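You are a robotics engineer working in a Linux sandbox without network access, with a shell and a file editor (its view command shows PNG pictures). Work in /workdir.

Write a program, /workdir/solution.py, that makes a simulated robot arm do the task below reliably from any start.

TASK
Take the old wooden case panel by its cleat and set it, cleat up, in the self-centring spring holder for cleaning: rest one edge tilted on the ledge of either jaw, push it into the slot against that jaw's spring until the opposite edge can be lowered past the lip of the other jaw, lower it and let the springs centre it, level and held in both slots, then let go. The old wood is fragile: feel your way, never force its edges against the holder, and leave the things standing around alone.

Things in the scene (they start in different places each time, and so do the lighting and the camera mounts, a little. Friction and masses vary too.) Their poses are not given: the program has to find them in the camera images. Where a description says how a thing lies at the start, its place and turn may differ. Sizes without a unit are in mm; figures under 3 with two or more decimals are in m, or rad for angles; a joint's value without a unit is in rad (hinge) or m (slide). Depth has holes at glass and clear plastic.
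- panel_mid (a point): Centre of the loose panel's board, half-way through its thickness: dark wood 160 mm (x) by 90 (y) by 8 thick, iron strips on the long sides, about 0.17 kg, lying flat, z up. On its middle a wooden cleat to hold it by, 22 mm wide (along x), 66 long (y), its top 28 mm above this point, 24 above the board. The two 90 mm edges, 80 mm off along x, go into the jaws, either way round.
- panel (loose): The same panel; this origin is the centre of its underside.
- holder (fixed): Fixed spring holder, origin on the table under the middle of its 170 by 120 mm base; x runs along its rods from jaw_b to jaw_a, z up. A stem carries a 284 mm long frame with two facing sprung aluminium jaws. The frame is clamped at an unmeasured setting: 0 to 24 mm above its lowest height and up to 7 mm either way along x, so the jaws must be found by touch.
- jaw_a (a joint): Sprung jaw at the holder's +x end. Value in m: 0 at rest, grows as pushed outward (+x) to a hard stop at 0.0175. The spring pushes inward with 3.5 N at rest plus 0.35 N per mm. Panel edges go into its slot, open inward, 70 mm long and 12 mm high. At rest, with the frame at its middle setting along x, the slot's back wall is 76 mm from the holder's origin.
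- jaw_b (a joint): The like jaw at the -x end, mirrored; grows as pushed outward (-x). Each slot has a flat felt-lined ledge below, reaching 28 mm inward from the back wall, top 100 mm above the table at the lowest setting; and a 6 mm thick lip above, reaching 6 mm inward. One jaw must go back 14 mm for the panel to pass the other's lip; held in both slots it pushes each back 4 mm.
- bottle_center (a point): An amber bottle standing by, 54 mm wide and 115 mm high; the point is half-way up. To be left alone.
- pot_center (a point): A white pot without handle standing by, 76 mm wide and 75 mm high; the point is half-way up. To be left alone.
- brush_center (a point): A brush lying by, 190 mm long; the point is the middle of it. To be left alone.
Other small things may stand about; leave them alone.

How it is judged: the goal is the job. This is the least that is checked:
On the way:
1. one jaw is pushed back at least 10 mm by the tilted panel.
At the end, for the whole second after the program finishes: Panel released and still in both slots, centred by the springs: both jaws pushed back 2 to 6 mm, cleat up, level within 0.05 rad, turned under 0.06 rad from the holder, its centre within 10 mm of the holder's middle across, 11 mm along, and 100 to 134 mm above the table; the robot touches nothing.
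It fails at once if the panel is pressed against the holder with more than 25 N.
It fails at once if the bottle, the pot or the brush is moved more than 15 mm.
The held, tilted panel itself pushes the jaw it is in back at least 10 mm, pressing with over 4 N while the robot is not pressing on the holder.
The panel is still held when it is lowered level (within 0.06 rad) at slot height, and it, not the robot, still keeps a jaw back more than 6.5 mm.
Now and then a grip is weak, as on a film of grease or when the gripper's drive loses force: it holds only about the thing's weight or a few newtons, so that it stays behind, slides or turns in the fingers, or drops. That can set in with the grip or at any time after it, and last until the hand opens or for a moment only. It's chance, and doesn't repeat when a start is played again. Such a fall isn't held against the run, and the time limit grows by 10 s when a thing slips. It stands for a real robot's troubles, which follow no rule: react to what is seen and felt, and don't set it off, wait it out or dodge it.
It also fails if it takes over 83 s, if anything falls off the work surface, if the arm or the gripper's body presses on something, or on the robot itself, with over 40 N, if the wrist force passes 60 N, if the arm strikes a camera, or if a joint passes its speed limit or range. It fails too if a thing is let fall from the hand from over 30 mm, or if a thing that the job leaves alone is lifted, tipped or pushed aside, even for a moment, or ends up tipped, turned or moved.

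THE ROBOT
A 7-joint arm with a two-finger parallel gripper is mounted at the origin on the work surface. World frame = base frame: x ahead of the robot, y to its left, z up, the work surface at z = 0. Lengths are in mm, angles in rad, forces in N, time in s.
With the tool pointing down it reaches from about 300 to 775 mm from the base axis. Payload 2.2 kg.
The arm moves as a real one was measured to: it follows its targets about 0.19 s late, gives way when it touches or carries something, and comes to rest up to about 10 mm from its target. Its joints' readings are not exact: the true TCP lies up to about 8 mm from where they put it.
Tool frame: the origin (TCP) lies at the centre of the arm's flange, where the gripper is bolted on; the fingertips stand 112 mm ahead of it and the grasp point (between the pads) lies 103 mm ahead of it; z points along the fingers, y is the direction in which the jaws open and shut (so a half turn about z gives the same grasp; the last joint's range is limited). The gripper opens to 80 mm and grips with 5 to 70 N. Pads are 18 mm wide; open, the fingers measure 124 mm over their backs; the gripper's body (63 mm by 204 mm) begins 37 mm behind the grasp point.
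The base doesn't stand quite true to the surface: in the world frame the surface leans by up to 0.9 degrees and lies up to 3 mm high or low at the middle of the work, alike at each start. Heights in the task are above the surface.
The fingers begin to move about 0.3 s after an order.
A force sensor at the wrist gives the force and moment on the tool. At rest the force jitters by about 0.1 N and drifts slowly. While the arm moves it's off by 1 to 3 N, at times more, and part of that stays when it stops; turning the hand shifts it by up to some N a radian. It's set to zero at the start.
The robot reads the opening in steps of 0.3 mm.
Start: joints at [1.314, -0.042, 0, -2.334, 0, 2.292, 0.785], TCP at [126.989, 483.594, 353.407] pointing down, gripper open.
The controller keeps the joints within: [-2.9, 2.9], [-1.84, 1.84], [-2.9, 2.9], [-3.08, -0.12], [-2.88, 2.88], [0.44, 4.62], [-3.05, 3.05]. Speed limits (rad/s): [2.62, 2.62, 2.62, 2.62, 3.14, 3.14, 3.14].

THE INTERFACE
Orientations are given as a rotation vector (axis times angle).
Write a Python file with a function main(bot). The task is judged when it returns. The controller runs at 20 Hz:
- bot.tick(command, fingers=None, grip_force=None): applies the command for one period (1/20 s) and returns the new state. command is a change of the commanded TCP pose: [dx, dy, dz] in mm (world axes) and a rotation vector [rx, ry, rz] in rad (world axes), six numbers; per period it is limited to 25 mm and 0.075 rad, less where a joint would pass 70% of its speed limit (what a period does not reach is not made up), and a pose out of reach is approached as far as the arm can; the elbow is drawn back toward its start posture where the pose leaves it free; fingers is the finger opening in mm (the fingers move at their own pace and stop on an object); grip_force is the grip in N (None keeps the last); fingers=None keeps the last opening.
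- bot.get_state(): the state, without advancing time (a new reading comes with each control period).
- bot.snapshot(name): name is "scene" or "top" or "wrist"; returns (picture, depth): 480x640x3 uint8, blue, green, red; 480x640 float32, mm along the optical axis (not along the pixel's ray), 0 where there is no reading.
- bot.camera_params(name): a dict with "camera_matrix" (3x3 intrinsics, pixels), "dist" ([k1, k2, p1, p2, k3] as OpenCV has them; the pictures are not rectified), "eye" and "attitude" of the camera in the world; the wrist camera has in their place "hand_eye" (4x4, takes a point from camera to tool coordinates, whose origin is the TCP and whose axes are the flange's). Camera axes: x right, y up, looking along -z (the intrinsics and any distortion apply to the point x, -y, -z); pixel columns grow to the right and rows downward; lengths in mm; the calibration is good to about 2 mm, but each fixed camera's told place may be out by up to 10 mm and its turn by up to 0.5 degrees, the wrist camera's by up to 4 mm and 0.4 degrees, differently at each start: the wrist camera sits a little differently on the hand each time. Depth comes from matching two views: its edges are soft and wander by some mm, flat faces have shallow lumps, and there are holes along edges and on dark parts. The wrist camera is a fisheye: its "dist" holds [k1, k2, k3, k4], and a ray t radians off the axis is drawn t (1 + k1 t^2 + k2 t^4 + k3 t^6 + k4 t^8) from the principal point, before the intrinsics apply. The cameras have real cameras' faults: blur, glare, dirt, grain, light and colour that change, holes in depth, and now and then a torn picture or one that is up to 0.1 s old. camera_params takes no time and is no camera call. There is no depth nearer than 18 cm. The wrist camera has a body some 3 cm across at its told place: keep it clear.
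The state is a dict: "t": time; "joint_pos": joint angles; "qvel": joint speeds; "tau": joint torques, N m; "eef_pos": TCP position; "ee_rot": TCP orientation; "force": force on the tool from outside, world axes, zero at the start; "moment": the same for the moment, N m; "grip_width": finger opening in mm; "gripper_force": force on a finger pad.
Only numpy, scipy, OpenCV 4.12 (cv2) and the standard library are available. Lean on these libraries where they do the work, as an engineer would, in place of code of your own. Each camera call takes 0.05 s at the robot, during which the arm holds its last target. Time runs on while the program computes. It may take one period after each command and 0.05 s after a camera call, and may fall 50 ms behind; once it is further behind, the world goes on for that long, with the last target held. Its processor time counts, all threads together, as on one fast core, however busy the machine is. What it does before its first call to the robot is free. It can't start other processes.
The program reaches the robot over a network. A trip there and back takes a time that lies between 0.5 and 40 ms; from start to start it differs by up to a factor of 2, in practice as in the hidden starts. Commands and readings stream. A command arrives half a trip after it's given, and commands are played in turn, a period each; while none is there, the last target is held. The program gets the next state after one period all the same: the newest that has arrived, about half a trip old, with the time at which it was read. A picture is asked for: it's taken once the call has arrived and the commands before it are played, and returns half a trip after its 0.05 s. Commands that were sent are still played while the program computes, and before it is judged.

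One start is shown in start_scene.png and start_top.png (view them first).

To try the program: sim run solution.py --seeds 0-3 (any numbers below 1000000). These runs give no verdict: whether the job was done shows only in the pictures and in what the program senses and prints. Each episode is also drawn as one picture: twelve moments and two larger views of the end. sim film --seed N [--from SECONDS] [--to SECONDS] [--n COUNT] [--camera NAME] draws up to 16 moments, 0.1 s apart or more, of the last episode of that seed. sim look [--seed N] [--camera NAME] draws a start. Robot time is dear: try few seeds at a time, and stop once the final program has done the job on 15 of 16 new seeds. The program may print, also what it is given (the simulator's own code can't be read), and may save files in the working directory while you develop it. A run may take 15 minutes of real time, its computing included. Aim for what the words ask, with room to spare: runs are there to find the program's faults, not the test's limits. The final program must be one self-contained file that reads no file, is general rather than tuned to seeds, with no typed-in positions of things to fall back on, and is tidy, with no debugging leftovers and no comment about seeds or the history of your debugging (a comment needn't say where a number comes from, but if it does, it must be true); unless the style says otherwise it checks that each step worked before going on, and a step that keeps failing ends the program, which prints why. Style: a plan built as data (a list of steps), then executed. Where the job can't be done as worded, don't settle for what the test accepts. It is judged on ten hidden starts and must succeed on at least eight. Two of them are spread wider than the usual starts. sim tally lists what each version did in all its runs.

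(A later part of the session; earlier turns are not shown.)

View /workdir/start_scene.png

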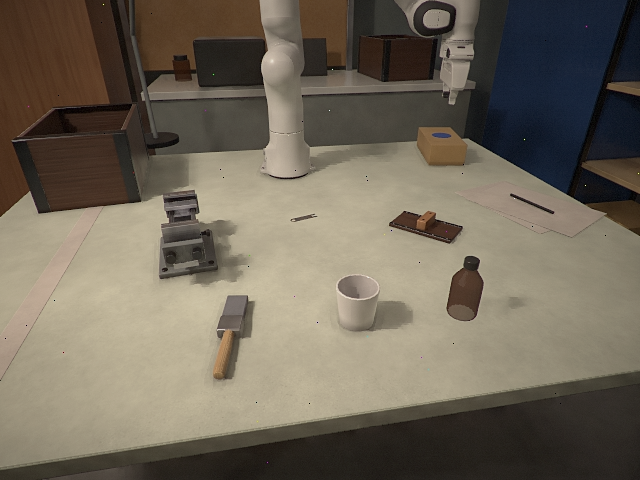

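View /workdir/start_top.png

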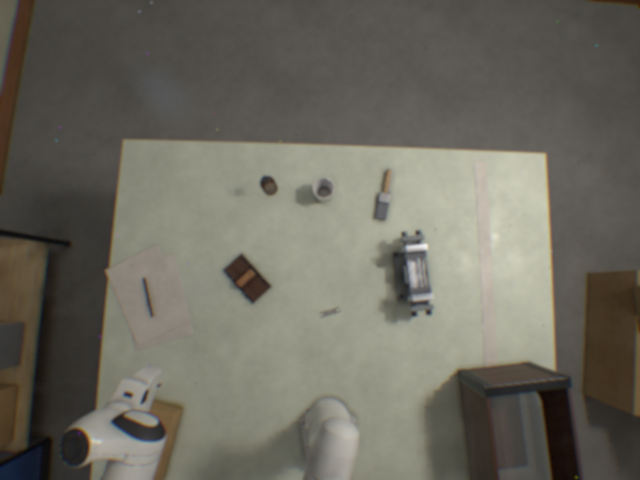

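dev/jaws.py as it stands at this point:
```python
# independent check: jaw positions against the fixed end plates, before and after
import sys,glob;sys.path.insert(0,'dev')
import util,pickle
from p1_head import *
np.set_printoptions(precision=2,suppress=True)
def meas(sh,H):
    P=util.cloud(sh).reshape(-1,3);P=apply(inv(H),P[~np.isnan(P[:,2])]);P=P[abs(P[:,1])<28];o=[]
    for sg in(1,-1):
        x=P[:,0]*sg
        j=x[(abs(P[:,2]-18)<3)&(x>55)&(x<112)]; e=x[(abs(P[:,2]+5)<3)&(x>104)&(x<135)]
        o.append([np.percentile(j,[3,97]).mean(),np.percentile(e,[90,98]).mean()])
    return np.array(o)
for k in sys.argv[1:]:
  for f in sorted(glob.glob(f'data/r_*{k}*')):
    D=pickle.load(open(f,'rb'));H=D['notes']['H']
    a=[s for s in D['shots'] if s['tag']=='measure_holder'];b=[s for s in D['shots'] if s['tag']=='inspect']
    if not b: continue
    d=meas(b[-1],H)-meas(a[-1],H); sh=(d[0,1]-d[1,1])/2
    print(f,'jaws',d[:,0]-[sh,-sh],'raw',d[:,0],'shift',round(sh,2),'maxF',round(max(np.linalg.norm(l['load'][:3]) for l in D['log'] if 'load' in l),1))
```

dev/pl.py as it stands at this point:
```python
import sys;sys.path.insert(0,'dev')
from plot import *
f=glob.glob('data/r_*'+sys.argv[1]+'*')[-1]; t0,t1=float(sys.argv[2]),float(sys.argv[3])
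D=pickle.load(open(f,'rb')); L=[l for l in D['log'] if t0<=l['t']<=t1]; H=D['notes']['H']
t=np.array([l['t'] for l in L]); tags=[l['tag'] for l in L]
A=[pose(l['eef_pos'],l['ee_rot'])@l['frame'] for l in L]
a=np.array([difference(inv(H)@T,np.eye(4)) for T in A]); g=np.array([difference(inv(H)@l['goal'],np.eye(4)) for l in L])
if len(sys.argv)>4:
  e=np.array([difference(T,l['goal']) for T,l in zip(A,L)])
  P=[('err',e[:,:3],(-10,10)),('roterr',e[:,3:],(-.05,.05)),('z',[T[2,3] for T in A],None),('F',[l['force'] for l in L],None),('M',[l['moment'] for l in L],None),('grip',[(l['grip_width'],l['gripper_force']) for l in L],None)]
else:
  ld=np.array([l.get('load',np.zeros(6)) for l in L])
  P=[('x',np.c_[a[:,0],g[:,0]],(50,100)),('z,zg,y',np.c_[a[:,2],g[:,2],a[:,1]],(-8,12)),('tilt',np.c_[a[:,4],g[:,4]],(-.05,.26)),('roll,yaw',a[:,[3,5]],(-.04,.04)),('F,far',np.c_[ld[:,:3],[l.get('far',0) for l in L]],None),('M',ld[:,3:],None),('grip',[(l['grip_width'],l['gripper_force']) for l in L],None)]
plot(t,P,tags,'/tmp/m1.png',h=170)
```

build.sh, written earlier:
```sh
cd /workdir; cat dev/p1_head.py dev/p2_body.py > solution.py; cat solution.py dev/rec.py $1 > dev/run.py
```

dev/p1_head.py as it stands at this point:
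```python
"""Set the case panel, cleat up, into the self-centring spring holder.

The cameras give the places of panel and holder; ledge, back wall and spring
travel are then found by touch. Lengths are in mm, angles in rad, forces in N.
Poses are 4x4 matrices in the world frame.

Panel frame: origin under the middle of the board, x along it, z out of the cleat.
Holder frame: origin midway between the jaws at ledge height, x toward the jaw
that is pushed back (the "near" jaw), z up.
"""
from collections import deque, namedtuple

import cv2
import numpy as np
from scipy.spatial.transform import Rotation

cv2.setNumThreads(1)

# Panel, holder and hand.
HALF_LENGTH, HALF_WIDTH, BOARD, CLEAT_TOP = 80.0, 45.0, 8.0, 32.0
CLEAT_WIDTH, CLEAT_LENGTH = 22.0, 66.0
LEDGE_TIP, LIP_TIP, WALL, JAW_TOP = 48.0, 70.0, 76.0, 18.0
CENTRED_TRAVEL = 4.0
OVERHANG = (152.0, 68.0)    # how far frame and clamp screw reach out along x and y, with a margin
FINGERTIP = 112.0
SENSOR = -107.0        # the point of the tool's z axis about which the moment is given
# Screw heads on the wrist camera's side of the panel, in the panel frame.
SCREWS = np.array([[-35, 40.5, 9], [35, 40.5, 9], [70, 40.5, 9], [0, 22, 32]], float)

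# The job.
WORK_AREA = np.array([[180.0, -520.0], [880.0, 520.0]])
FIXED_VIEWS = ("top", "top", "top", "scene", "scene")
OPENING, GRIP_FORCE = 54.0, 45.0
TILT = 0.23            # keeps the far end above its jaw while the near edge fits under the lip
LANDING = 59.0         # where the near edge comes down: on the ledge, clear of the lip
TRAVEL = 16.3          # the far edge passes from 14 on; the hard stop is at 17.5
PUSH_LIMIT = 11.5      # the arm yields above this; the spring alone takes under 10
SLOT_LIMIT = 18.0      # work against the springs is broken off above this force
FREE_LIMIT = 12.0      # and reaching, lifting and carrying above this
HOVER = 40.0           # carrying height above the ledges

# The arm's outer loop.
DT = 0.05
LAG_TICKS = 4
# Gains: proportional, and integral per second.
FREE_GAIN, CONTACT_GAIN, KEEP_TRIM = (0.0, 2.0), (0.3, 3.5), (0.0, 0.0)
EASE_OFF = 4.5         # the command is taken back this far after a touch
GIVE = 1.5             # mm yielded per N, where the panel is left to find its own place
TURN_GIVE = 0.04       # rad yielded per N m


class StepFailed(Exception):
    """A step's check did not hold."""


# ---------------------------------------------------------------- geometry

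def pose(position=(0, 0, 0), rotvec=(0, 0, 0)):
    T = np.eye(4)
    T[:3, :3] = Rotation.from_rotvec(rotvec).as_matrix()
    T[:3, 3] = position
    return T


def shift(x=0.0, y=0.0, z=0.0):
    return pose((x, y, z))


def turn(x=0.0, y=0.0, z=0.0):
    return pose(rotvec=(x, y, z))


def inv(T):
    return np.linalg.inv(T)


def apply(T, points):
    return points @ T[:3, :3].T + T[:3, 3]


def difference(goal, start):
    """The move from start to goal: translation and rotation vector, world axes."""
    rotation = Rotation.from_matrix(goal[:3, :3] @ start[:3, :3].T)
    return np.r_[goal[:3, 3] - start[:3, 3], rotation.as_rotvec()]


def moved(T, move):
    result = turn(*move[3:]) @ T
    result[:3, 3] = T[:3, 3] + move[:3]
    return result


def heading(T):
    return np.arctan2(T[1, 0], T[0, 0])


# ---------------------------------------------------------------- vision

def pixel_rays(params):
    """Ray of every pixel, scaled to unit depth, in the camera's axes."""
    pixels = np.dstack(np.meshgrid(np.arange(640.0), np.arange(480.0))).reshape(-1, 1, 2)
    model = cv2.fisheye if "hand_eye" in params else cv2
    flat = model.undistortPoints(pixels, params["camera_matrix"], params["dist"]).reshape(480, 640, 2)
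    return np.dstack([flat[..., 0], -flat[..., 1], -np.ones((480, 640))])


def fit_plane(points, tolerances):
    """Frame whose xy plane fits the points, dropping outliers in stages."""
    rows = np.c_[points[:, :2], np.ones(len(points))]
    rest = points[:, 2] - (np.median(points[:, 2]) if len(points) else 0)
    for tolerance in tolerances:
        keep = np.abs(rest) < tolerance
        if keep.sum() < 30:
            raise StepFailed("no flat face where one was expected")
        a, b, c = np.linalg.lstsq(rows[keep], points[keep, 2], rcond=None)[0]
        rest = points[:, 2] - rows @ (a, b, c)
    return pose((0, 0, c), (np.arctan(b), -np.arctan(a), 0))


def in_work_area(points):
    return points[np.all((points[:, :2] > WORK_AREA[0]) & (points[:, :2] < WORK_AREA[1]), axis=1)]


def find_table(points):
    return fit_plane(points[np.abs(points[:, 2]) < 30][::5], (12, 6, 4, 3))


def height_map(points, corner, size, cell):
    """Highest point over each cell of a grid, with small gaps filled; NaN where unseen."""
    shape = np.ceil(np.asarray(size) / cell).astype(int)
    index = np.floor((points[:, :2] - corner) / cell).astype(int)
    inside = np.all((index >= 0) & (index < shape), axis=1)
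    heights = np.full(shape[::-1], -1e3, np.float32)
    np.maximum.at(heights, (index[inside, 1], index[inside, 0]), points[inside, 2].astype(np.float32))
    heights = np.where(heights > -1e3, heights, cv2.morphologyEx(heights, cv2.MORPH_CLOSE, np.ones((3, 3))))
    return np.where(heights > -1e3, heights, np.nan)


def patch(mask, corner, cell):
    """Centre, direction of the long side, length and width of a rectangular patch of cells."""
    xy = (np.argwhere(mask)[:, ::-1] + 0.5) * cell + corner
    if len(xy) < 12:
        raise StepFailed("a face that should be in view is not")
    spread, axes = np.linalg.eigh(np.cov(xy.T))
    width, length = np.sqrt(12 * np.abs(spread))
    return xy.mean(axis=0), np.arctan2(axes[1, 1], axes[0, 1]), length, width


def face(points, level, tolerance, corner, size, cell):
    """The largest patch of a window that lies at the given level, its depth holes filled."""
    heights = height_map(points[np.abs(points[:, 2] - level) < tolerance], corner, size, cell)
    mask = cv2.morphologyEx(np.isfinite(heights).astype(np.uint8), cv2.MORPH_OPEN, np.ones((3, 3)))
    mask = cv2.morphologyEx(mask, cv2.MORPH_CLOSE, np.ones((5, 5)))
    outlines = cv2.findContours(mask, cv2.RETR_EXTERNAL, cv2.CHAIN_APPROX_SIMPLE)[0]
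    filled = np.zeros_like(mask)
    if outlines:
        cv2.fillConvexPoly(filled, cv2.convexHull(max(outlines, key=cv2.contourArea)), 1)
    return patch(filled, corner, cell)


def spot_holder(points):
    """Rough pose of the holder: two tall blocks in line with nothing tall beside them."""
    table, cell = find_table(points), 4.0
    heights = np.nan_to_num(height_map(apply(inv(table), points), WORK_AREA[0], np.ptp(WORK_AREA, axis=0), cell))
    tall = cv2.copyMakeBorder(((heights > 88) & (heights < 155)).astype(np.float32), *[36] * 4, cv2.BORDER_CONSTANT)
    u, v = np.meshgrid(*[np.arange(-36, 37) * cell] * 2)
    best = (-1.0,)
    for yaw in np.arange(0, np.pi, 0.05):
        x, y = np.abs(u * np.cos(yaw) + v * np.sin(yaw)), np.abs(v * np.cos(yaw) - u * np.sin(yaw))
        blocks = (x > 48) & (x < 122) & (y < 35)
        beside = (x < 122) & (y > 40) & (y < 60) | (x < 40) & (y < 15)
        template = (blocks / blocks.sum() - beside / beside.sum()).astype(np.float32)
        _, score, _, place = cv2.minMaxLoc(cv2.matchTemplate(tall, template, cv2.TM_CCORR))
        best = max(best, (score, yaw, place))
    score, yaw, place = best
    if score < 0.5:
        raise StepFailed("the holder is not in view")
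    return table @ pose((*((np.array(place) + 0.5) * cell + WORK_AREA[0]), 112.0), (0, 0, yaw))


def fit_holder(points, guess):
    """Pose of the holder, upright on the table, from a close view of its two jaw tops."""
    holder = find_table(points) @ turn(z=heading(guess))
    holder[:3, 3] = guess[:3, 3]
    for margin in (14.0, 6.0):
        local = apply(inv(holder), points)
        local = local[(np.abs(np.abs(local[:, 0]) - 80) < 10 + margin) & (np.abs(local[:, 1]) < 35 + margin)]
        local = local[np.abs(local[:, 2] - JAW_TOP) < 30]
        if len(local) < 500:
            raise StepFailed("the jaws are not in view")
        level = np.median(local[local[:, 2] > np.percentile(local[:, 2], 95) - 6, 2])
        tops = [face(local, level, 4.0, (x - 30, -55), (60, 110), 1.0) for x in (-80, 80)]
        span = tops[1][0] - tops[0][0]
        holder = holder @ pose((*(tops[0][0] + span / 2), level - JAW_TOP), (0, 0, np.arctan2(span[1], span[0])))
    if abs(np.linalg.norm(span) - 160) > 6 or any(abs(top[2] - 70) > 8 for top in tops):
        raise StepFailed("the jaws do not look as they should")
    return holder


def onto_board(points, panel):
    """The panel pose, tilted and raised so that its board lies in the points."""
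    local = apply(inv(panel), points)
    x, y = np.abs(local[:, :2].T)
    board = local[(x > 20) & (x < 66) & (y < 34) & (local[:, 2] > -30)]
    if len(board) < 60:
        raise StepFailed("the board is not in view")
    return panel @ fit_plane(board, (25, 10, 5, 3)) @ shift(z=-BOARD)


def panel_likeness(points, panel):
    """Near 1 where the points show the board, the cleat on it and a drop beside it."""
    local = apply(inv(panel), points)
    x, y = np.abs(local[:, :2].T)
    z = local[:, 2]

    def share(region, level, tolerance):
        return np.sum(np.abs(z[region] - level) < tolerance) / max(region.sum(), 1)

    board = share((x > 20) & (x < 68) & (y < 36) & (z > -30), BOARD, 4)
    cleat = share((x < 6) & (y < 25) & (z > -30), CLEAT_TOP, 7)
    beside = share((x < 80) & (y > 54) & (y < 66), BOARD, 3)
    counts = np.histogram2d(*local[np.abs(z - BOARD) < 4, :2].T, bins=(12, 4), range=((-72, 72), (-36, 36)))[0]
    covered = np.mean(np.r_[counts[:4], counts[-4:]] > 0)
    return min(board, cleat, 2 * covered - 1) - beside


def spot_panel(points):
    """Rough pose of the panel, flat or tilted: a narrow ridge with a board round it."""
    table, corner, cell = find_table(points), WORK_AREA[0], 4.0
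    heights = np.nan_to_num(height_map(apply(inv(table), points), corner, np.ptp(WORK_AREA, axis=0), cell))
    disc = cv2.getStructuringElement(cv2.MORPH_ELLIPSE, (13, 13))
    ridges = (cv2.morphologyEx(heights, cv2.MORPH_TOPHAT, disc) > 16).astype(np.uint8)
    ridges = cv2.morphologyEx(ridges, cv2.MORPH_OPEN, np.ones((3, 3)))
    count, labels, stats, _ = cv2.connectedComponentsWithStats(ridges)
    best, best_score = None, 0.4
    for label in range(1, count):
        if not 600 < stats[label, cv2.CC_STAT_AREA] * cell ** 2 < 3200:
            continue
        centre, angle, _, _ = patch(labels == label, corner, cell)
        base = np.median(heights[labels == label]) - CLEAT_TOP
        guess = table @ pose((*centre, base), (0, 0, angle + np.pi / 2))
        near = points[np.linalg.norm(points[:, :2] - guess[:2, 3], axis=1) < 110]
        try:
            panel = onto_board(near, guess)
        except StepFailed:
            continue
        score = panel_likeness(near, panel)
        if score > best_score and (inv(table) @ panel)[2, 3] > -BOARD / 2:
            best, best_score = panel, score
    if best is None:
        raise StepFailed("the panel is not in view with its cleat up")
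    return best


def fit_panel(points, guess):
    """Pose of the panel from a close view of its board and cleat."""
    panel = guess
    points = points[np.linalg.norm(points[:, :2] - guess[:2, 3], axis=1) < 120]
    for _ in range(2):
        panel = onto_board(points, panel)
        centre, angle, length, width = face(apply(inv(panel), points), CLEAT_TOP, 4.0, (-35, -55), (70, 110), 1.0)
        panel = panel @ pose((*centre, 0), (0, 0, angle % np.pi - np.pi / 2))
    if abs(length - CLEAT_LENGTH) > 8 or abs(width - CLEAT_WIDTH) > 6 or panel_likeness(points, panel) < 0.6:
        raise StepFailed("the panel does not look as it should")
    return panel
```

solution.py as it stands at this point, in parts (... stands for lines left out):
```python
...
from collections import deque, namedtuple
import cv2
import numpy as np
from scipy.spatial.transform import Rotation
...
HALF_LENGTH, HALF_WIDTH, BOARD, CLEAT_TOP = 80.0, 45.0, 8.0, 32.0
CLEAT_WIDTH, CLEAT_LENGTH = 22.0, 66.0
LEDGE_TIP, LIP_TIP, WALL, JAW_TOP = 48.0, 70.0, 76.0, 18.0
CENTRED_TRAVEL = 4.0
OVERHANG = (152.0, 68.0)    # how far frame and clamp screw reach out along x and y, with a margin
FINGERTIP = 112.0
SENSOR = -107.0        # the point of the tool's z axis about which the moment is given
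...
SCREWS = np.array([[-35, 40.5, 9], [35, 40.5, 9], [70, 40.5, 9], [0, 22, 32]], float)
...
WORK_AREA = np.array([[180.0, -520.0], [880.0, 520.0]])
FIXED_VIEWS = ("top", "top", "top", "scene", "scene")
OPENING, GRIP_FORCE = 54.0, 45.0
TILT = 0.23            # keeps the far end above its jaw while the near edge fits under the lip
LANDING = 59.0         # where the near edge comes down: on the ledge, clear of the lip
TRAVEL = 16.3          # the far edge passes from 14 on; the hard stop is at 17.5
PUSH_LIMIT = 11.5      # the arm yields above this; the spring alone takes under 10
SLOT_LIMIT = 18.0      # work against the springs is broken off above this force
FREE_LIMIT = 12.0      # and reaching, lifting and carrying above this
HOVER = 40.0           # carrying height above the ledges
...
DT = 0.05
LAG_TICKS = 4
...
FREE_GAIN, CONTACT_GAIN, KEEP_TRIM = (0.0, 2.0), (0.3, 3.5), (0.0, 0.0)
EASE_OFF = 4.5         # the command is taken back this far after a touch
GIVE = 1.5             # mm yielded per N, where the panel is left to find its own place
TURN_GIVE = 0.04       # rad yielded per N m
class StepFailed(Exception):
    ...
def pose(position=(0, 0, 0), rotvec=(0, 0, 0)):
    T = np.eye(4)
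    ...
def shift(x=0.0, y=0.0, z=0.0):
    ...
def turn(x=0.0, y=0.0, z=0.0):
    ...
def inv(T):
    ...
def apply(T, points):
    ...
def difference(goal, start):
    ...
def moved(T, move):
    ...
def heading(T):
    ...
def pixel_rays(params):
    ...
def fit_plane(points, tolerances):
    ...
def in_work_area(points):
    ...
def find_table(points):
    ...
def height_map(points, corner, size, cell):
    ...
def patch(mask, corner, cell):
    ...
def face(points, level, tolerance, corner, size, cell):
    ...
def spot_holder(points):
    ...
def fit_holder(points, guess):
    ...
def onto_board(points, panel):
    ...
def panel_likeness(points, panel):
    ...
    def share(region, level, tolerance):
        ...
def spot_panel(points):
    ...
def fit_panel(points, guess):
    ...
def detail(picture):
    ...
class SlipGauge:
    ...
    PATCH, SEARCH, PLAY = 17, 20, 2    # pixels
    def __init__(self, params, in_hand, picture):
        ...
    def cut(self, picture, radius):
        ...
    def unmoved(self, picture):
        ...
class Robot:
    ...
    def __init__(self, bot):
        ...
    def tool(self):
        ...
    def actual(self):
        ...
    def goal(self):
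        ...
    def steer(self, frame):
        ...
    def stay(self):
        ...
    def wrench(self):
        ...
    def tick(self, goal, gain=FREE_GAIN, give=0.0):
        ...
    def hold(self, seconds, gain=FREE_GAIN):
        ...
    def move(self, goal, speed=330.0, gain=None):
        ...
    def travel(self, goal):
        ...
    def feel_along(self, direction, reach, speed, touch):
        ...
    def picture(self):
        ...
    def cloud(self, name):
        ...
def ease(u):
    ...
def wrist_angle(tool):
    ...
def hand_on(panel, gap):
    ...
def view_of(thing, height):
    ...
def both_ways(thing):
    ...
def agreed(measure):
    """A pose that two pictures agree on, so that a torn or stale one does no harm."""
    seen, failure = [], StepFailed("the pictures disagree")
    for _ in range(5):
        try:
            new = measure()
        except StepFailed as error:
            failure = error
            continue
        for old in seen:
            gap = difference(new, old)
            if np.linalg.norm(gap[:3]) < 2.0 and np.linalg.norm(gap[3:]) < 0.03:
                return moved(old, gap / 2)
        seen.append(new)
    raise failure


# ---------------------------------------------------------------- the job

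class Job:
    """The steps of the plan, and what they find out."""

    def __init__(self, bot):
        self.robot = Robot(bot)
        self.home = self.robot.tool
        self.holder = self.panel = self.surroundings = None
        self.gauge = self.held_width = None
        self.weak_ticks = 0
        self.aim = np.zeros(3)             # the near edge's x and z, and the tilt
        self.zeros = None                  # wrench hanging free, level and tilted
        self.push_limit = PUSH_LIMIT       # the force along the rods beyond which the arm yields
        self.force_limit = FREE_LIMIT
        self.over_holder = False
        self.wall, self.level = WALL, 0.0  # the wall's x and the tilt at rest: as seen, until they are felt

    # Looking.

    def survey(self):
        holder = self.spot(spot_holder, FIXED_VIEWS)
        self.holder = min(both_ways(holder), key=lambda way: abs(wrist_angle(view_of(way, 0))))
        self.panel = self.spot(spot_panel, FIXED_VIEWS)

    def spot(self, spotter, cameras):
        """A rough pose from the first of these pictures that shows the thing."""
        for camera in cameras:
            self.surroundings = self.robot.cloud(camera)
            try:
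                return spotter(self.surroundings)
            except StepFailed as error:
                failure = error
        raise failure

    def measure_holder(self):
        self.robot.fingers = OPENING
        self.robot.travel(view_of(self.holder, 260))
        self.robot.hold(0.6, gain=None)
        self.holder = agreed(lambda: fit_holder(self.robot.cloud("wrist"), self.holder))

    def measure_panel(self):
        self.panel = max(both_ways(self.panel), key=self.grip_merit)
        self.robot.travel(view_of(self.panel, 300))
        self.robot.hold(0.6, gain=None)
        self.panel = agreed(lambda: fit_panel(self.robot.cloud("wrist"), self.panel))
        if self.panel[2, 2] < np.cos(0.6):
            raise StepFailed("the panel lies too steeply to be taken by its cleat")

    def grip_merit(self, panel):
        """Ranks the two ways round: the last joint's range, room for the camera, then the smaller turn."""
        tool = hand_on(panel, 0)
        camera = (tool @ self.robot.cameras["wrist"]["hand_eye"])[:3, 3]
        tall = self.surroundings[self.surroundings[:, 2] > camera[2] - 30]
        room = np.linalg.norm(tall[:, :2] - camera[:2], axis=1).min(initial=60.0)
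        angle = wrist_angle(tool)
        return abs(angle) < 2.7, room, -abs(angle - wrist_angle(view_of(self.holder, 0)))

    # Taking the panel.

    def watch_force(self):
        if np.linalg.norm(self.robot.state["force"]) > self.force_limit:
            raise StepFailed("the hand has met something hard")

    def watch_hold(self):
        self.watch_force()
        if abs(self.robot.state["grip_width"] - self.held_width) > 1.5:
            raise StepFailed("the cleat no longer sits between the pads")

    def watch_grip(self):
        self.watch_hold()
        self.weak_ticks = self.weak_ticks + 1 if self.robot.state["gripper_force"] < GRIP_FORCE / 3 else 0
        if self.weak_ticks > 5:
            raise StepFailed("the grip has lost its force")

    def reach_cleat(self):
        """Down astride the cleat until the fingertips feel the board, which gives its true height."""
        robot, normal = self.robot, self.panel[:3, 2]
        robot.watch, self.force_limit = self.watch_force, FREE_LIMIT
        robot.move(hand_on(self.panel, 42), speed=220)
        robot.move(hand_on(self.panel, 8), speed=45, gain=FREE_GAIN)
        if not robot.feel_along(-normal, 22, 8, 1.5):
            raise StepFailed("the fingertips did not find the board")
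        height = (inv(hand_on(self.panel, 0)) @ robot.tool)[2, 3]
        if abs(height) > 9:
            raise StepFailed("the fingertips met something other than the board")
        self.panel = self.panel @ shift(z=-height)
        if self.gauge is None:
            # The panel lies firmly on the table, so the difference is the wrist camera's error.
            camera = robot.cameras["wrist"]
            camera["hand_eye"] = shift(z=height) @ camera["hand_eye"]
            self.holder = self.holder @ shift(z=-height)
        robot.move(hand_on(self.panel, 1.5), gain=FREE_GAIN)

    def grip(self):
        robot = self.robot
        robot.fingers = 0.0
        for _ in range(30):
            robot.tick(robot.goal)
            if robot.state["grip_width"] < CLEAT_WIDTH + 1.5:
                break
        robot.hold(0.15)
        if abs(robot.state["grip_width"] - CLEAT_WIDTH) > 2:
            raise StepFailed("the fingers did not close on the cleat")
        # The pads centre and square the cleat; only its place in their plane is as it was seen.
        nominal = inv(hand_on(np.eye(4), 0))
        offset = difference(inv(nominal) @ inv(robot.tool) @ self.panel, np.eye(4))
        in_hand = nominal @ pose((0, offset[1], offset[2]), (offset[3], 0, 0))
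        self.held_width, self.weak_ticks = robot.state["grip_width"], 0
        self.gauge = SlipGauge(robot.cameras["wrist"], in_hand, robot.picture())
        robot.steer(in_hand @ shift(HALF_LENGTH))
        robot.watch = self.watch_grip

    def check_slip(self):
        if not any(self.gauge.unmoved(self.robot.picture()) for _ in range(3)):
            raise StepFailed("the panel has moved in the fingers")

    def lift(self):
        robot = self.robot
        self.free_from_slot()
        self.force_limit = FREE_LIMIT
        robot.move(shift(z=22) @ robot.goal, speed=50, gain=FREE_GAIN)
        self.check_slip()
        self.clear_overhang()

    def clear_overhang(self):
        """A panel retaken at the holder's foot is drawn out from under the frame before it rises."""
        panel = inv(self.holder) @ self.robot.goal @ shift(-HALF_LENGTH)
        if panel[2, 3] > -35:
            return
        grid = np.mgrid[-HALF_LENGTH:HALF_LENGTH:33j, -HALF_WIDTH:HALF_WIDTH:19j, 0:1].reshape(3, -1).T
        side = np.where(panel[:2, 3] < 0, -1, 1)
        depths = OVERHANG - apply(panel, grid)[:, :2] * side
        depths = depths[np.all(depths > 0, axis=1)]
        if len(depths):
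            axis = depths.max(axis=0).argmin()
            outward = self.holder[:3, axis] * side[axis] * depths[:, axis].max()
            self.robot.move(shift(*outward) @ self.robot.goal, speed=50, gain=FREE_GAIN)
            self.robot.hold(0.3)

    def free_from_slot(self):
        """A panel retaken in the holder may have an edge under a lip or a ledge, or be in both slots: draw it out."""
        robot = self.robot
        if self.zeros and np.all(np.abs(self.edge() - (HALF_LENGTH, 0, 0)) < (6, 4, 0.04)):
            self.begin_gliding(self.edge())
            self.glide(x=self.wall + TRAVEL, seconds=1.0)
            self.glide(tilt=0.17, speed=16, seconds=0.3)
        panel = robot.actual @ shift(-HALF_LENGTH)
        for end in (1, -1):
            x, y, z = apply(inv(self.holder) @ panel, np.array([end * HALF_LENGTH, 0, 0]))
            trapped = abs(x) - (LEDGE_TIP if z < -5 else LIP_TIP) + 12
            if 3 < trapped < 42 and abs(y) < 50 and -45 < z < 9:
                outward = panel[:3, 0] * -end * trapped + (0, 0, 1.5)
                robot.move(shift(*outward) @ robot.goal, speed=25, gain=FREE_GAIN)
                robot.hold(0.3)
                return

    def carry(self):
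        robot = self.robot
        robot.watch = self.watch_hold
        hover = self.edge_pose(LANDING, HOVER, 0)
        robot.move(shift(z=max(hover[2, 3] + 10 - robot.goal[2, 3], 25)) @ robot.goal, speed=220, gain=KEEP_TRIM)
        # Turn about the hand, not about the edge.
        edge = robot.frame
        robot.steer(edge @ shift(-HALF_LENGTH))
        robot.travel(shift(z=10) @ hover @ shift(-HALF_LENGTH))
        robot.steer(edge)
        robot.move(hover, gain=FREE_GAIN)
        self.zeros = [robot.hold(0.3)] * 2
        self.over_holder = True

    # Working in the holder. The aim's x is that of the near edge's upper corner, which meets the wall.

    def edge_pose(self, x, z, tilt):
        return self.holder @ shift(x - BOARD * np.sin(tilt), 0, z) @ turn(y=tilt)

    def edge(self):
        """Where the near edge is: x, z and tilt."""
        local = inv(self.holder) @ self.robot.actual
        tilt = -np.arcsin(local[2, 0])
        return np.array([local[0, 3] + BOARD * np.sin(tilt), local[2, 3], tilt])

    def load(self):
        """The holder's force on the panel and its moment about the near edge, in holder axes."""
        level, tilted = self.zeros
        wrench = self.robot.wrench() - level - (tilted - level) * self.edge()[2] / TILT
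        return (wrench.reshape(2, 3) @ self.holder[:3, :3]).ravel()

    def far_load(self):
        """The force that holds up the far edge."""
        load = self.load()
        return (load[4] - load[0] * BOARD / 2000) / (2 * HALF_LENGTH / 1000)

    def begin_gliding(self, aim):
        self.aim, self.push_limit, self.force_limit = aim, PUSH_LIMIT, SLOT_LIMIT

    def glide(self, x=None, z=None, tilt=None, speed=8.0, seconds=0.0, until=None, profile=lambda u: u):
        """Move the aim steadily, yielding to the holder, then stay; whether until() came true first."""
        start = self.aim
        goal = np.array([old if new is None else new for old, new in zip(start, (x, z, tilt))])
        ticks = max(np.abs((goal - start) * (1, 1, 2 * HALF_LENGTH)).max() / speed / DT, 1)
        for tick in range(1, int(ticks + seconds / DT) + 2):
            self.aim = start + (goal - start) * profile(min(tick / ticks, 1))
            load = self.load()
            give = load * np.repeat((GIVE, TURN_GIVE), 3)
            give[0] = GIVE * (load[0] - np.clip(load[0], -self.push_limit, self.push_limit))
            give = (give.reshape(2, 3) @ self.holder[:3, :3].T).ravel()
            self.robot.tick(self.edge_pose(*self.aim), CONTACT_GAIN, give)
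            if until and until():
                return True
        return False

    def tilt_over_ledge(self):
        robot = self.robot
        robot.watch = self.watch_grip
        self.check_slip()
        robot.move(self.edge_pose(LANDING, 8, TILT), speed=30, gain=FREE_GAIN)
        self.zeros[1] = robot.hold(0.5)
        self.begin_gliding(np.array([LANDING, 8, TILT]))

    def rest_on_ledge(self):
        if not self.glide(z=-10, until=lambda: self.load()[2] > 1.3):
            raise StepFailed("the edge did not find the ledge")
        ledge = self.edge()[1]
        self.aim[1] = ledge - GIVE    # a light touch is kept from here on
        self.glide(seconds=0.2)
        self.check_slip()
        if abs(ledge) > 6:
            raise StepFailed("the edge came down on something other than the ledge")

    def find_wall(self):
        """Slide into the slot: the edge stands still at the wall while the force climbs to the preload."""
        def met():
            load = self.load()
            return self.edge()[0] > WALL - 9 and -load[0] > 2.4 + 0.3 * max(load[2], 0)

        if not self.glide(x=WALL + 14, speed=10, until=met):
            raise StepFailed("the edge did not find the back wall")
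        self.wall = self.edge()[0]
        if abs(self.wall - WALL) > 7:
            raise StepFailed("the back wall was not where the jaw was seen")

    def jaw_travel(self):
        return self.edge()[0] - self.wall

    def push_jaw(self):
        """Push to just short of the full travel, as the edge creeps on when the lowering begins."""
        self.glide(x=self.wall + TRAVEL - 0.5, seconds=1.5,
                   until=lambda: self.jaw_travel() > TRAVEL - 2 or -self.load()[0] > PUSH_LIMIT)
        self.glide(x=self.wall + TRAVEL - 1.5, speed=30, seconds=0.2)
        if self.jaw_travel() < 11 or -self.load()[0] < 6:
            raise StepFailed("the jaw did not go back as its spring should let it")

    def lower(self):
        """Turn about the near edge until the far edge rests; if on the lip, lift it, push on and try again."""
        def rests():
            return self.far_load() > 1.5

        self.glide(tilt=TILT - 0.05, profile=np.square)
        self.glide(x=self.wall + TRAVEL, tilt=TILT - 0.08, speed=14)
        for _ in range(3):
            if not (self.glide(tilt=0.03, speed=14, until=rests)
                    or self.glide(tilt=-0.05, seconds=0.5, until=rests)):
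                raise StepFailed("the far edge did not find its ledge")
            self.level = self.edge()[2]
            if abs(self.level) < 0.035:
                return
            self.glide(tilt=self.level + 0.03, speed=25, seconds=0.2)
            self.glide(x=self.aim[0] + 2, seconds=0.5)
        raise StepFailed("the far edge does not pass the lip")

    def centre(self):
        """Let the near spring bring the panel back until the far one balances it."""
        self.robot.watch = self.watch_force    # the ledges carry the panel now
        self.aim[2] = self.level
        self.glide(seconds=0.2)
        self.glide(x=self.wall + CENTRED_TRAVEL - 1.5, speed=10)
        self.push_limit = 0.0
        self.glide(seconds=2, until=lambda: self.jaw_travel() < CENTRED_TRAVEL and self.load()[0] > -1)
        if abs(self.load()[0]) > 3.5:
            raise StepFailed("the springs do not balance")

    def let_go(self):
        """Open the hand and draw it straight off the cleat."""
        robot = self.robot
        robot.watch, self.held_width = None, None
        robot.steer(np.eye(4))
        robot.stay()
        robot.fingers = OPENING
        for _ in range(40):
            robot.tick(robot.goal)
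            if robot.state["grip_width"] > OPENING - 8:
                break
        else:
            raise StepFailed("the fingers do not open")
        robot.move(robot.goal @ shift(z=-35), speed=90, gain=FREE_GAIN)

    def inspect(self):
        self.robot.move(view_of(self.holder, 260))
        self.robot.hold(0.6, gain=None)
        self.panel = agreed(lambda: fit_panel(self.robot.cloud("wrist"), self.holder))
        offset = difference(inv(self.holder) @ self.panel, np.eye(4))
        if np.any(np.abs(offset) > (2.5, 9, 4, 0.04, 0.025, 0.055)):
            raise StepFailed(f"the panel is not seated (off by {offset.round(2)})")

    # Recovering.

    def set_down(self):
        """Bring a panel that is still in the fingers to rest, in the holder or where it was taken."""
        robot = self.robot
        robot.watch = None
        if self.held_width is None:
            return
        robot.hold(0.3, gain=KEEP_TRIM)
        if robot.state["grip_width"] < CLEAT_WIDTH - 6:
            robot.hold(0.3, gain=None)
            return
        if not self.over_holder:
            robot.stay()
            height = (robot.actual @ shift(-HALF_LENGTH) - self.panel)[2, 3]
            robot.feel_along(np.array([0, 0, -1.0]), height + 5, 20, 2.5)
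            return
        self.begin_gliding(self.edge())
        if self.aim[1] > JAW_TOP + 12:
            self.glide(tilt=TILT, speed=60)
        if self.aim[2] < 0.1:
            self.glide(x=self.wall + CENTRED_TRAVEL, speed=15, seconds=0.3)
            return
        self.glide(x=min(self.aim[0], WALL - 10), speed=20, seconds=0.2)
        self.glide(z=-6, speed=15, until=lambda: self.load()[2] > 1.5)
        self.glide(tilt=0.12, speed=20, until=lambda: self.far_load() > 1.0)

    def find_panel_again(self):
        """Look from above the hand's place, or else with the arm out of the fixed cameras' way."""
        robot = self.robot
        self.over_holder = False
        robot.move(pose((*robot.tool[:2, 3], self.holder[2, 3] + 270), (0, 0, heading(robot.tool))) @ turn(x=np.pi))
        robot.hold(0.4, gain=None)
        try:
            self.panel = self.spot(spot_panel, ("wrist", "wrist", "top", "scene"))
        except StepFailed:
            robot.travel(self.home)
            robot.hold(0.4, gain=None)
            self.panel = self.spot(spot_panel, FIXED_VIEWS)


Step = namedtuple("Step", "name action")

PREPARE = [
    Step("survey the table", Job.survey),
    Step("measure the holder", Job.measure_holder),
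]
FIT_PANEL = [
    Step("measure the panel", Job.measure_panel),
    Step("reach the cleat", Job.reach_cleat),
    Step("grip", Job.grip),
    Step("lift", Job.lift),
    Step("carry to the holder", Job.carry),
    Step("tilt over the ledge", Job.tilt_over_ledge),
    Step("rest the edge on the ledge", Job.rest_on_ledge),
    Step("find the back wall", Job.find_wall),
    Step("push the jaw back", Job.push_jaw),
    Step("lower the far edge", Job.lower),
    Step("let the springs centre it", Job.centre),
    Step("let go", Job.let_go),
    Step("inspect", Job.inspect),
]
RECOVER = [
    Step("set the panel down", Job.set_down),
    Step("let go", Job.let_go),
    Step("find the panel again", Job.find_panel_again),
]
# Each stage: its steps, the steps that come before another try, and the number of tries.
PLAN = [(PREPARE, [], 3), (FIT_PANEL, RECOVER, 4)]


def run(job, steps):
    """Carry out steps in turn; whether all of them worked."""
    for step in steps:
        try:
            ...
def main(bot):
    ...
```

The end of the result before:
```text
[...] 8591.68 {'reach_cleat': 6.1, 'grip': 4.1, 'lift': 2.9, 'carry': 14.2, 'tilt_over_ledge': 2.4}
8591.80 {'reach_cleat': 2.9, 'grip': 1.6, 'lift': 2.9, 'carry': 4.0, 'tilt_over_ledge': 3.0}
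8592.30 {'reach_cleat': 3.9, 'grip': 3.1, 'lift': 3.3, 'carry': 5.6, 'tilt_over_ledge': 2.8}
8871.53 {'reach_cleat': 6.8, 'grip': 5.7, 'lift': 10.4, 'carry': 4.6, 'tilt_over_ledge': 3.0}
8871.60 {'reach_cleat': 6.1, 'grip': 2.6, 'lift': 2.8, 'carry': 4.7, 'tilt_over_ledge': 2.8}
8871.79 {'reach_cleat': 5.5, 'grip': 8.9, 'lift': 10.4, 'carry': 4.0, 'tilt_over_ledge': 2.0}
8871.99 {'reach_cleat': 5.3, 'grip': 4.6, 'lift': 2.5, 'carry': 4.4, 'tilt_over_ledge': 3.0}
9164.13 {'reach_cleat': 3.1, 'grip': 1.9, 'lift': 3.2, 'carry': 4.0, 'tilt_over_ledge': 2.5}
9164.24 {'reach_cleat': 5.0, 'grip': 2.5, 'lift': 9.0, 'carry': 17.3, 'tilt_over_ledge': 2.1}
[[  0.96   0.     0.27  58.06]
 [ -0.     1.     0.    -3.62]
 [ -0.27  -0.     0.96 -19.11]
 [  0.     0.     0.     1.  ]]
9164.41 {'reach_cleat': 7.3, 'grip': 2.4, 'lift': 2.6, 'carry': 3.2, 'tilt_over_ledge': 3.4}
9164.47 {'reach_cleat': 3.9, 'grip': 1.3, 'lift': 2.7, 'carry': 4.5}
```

```bash
cd /workdir; sed -i 's/cv2.fillConvexPoly(filled, cv2.convexHull(max(outlines, key=cv2.contourArea)), 1)/cv2.fillPoly(filled, [max(outlines, key=cv2.contourArea)], 1)/; s/FREE_LIMIT = 12.0/FREE_LIMIT = 14.0/' dev/p1_head.py
cat >> dev/fault.py <<'E'
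if _kind.startswith('wall'):
    _i=[s.name for s in FIT_PANEL].index('find the back wall'); _fw=FIT_PANEL[_i].action
    def _bad(job):
        _fw(job); job.wall+=float(_kind.split(':')[1]); print('FAULT',_kind)
    FIT_PANEL[_i]=Step('find the back wall',_bad)
E
sh dev/build.sh dev/fault.py; rm -f dev/lock_*; echo "drop:carry:52" > dev/kinds; sim run dev/run.py --seeds 17; rm -f dev/lock_*; echo "slide:lift:1 wall:-3.5:0 wall:3:0" > dev/kinds; sim run dev/run.py --seeds 19-21; python3 dev/jaws.py $(ls data | tail -4 | cut -c9-15)
```

```text
seed 17: ran (77.01 s, 1.17 s of it while the program computed)
  peaks (forces smoothed over 0.04 s; joint_speed as a share of its limit): {'wrist_N': 11.29, 'joint_speed': 0.28}
  printed:
     12.3 grip [ 0.    -1.326 -0.091 -0.001 -0.    -0.   ]
    12.7 s: 'lift' failed: the grip has lost its force
     23.8 grip [ 0.    -0.494 -0.112 -0.001 -0.    -0.   ]
    24.5 s: 'lift' failed: the grip has lost its force
     35.9 grip [ 0.    -0.434 -0.092 -0.     0.    -0.   ]
    FAULT drop:carry:52 39.525
    40.4 s: 'carry to the holder' failed: the cleat no longer sits between the pads
     51.4 grip [ 0.    -0.09  -2.296 -0.002 -0.     0.   ]
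     60.9 rest_on_ledge 0.04
     63.1 find_wall 76.028
     65.0 push_jaw [15.297  0.13   0.232] [-8.986  0.062  1.734 -0.003 -0.061  0.004]
     68.7 lower [16.16   0.618 -0.006] [-8.506  0.717  1.883 -0.057  0.371  0.009]
     72.3 centre [ 3.975  1.123 -0.009] [0.353 0.248 1.351 0.04  0.081 0.081]
     75.6 inspect [ 0.129  0.208  0.355 -0.003 -0.004 -0.004]
    Done at 75.6 s: the panel sits centred in both slots.
    saved /workdir/data/r_1799219365.59.pkl
seed 17 drawn, picture: /workdir/pics/film_30_17.png
1 run
seed 19: ran (72.92 s, 1.06 s of it while the program computed)
  peaks (forces smoothed over 0.04 s; joint_speed as a share of its limit): {'wrist_N': 14.59, 'joint_speed': 0.27}
  printed:
     13.2 grip [ 0.    -0.769 -0.103 -0.     0.    -0.   ]
    18.8 s: 'tilt over the ledge' failed: the panel has moved in the fingers
     33.7 grip [ 0.    -0.094 -1.615 -0.    -0.    -0.   ]
    34.7 s: 'lift' failed: the panel has moved in the fingers
     46.6 grip [ 0.     0.026 -1.411 -0.    -0.     0.   ]
     54.9 rest_on_ledge 0.371
     57.3 find_wall 77.796
    FAULT wall:-3.5:0
     58.8 push_jaw [14.994  0.796  0.232] [-7.551 -0.189  1.856 -0.003 -0.018 -0.059]
     64.2 lower [18.081  0.852 -0.003] [-8.756  0.282  3.247 -0.068  0.247 -0.153]
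     68.2 centre [4.786 0.368 0.001] [ 2.357  0.211  0.232 -0.011 -0.162 -0.101]
     71.5 inspect [-0.678  1.15   0.442 -0.003 -0.001 -0.006]
    Done at 71.5 s: the panel sits centred in both slots.
    saved /workdir/data/r_1799219518.86.pkl
seed 20: ran (38.48 s, 0.69 s of it while the program computed)
  peaks (forces smoothed over 0.04 s; joint_speed as a share of its limit): {'wrist_N': 14.68, 'joint_speed': 0.31}
  printed:
     13.8 grip [ 0.    -0.649 -0.03   0.001  0.     0.   ]
     23.6 rest_on_ledge 0.389
     25.9 find_wall 75.957
    FAULT wall:3:0
     28.1 push_jaw [14.811  0.916  0.231] [-9.671 -0.088  1.653 -0.064 -0.032 -0.073]
     31.7 lower [15.131  0.98  -0.001] [-12.756   0.717   3.091  -0.117   0.264  -0.233]
     33.8 centre [3.66  0.801 0.001] [-0.878 -0.171  0.542  0.128  0.18  -0.223]
     37.0 inspect [ 0.886  1.59   0.685 -0.004  0.002  0.001]
    Done at 37.0 s: the panel sits centred in both slots.
    saved /workdir/data/r_1799219518.99.pkl
seed 21: ran (51.23 s, 1.01 s of it while the program computed)
  peaks (forces smoothed over 0.04 s; joint_speed as a share of its limit): {'wrist_N': 12.6, 'joint_speed': 0.42}
  printed:
     11.4 grip [ 0.    -0.169 -0.068  0.    -0.     0.   ]
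    FAULT slide:lift:1 11.5083
    14.7 s: 'lift' failed: the panel has moved in the fingers
     27.0 grip [ 0.     0.348 -0.097  0.001  0.     0.   ]
     35.6 rest_on_ledge 0.024
     37.8 find_wall 75.303
     39.6 push_jaw [14.79   0.162  0.232] [-8.664  0.124  1.431  0.047 -0.039 -0.072]
     43.3 lower [16.343  0.56  -0.004] [-8.831  0.283  2.053  0.057  0.352 -0.043]
     46.5 centre [ 3.935  0.607 -0.003] [ 0.556  0.444  1.269 -0.001  0.181 -0.051]
     49.8 inspect [ 0.472  1.65   0.291  0.    -0.002 -0.003]
    Done at 49.8 s: the panel sits centred in both slots.
    saved /workdir/data/r_1799219518.69.pkl
seed 19 drawn, picture: /workdir/pics/film_33_19.png
seed 20 drawn, picture: /workdir/pics/film_33_20.png
seed 21 drawn, picture: /workdir/pics/film_33_21.png
3 run
data/r_1799219365.59.pkl jaws [3.87 4.13] raw [4.08 3.91] shift 0.22 maxF 12.3
data/r_1799219518.69.pkl jaws [4.   3.95] raw [4.12 3.82] shift 0.12 maxF 14.6
data/r_1799219518.86.pkl jaws [3.29 4.93] raw [3.4  4.82] shift 0.11 maxF 16.5
data/r_1799219518.99.pkl jaws [5.   3.44] raw [4.86 3.58] shift -0.14 maxF 16.0
```

```bash
cd /workdir; python3 - <<'E'
import sys,glob,pickle;sys.path.insert(0,'.')
from solution import *
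D=pickle.load(open(glob.glob('data/*9518.86*')[0],'rb'));k=0;ims=[]
for s in D['shots']:
    if s['tag']=='grip': g=SlipGauge(s['cp'],D['notes']['inhand'][k],s['im']); k+=1
    if s['tag'] in('grip','lift','tilt_over_ledge'):
        im=s['im'].copy()
        for px in g.pixels: cv2.rectangle(im,tuple((px-17).astype(int)),tuple((px+17).astype(int)),(0,255,0))
        cv2.putText(im,f"{s['tag']} {s['s']['t']:.1f} {g.unmoved(s['im'])}",(5,170),0,.7,(0,0,255),2); ims.append(im[150:])
ims=[ims[i] for i in(0,1,2,5,6,8)]
cv2.imwrite('/tmp/m3.png',np.vstack([np.hstack(ims[i:i+3]) for i in range(0,len(ims),3)]))
E
python3 dev/pl.py 9518.86 11 38 w
```

View /tmp/m3.png

View /tmp/m1.png

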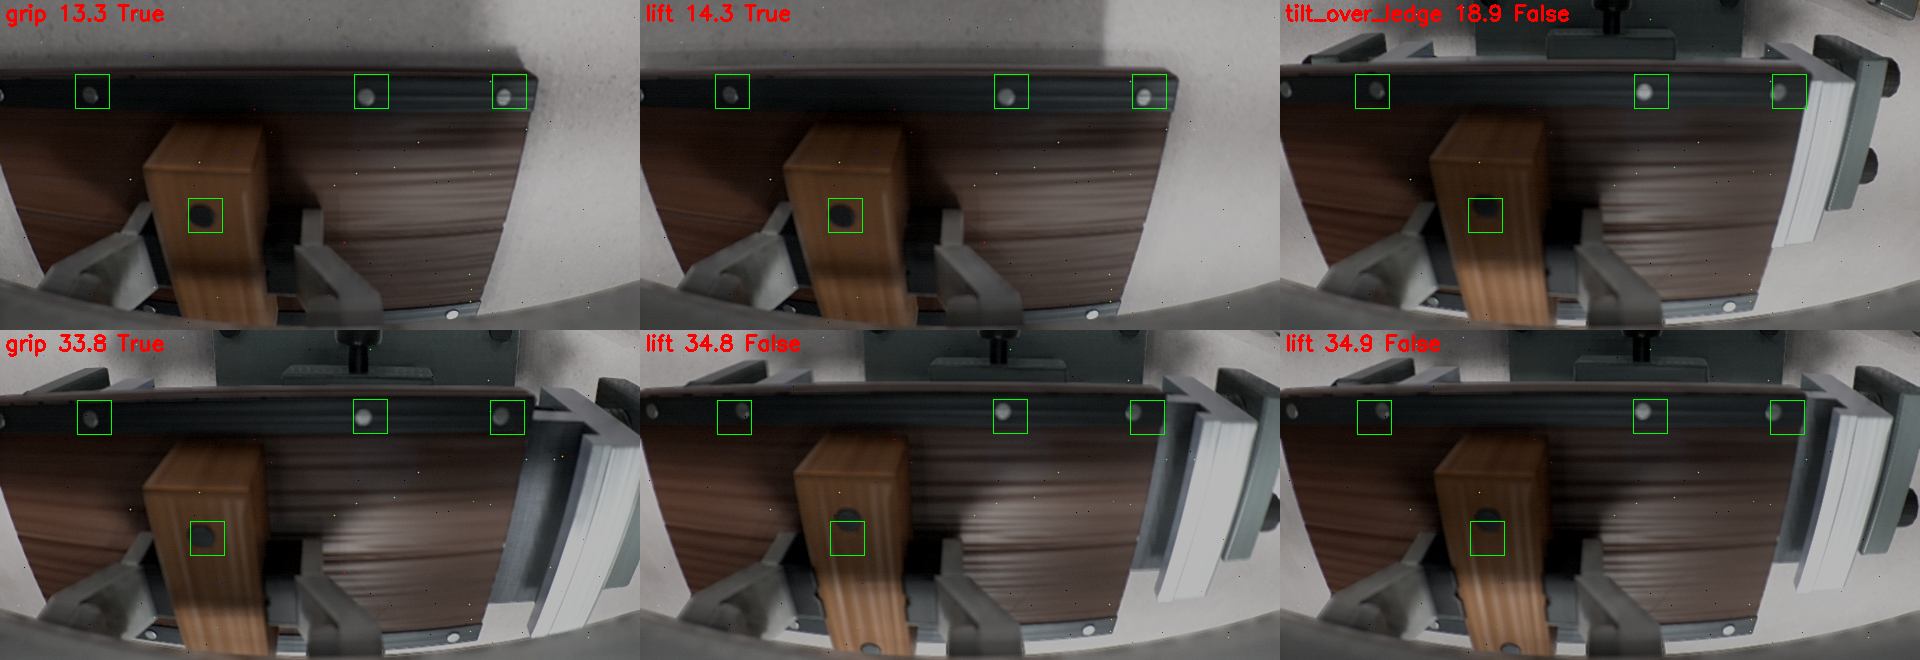

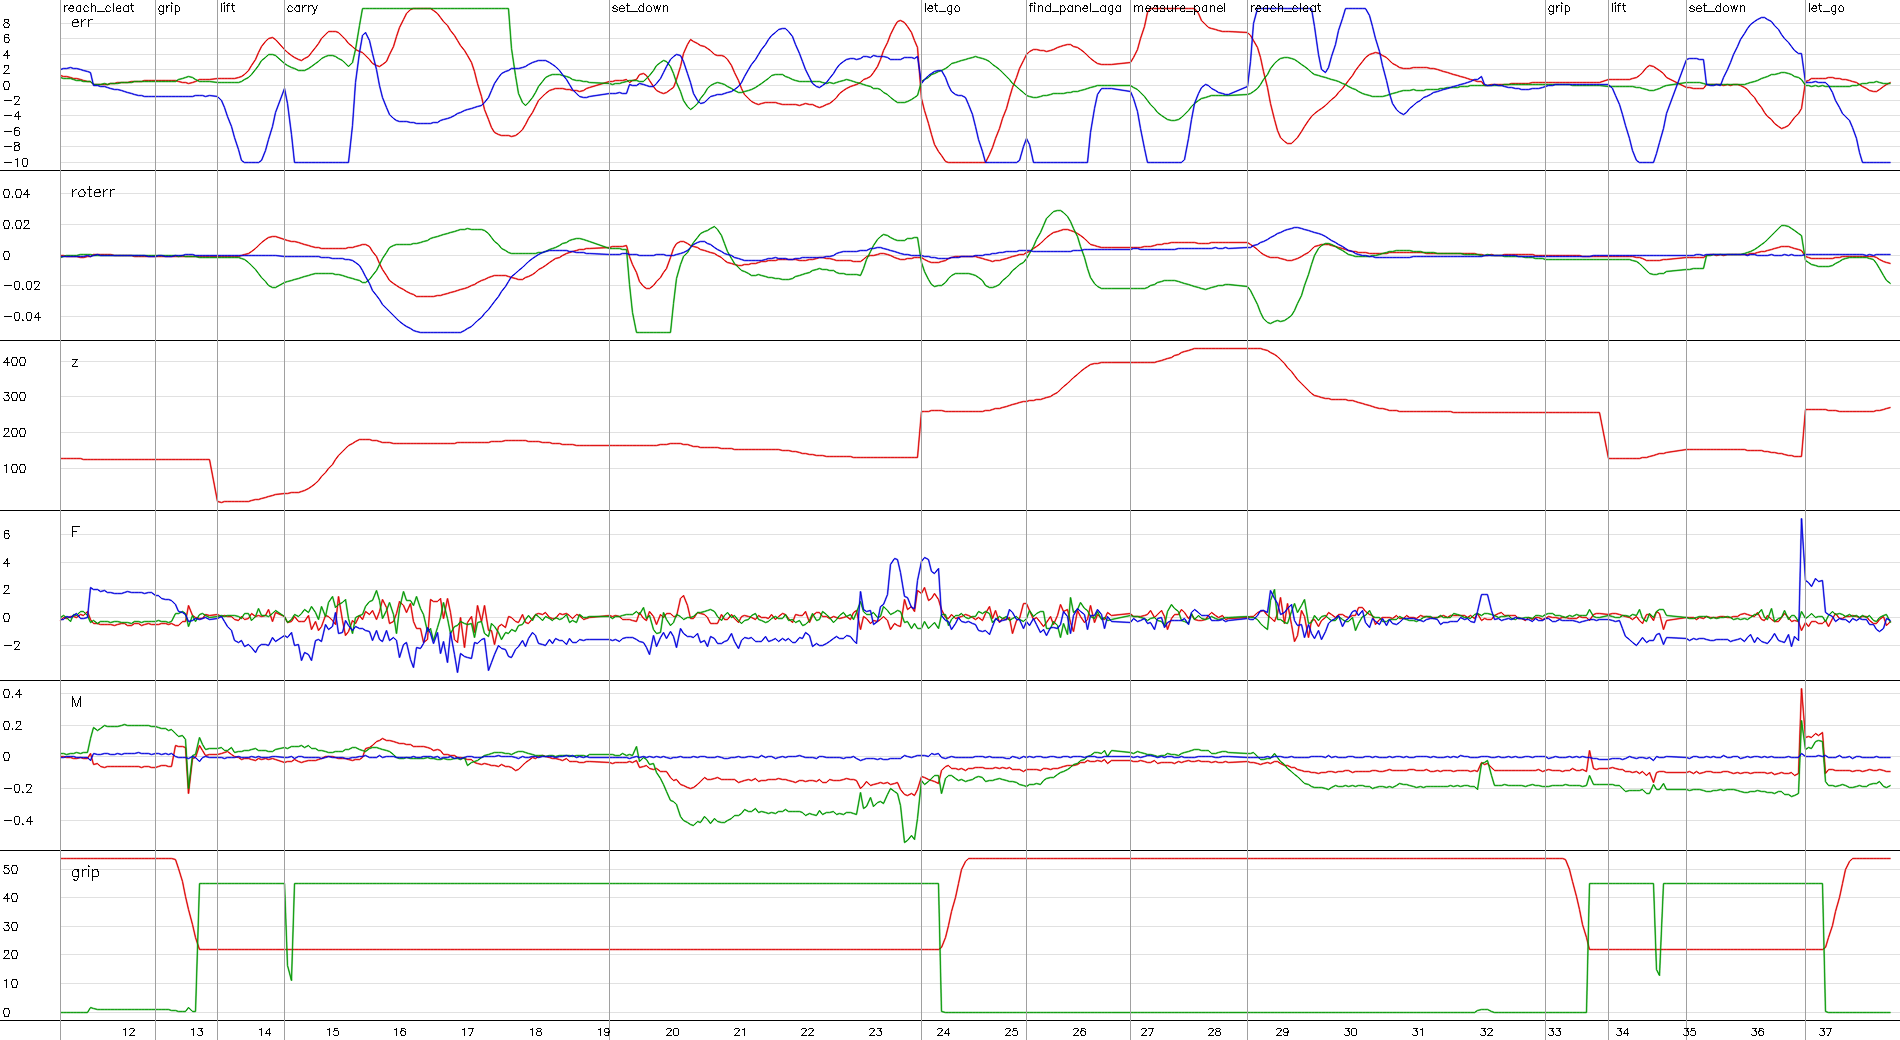

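```bash
cd /workdir; python3 - <<'E'
def sub(s,a,b):
    assert s.count(a)==1,(s.count(a),a); return s.replace(a,b)
s=open('dev/p2_body.py').read()
s=sub(s,"        robot.move(shift(z=22) @ robot.goal, speed=50, gain=FREE_GAIN)\n","        robot.move(shift(z=24) @ robot.goal, speed=20, gain=CONTACT_GAIN)\n")
s=sub(s,"    def lift(self):\n",'    def lift(self):\n        """Slowly and straight up at first, as things may lie close beside the panel."""\n')
s=sub(s,"height + 5, 20, 2.5)","height + 5, 14, 2.0)")
s=sub(s,"until=lambda: self.far_load() > 1.0)\n","until=lambda: self.far_load() > 1.0)\n        self.glide(seconds=0.4)\n")
s=sub(s,"(FIT_PANEL, RECOVER, 4)","(FIT_PANEL, RECOVER, 5)")
open('dev/p2_body.py','w').write(s)
E
sh dev/build.sh; sim run dev/run.py --seeds 8,0 2>&1 | grep -v "^ *[0-9.]* \(grip\|rest\|find_wall\|push_jaw\|lower\|centre\)"; python3 - <<'E'
import sys,glob,pickle;sys.path.insert(0,'/workdir')
from solution import *
for f in sorted(glob.glob('/workdir/data/r_*'))[-8:]:
    L=pickle.load(open(f,'rb'))['log']; i=[l['tag'] for l in L].index('lift')
    P=np.array([(pose(l['eef_pos'],l['ee_rot'])@l['frame']@shift(-80))[:3,3] for l in L[i:i+70]]);P-=P[0]
    k=np.argmax(P[:,2]>22) or 20; print(f[-11:-4],np.hypot(*P[:k,:2].T).max().round(1))
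E
```

```text
seed 8: ran (37.22 s, 0.9 s of it while the program computed)
  peaks (forces smoothed over 0.04 s; joint_speed as a share of its limit): {'wrist_N': 11.8, 'joint_speed': 0.33}
  printed:
     35.8 inspect [ 0.506  1.051  0.463 -0.001 -0.005  0.011]
    Done at 35.8 s: the panel sits centred in both slots.
    saved /workdir/data/r_1799219706.56.pkl
seed 0: ran (36.92 s, 0.78 s of it while the program computed)
  peaks (forces smoothed over 0.04 s; joint_speed as a share of its limit): {'wrist_N': 12.41, 'joint_speed': 0.3}
  printed:
     35.5 inspect [ 0.3    0.911  0.495  0.    -0.004 -0.008]
    Done at 35.5 s: the panel sits centred in both slots.
    saved /workdir/data/r_1799219706.80.pkl
seed 0 drawn, picture: /workdir/pics/film_35_0.png
seed 8 drawn, picture: /workdir/pics/film_35_8.png
2 run
9164.41 6.1
9164.47 6.1
9365.59 2.5
9518.69 12.4
9518.86 6.5
9518.99 6.2
9706.56 1.9
9706.80 3.3
```

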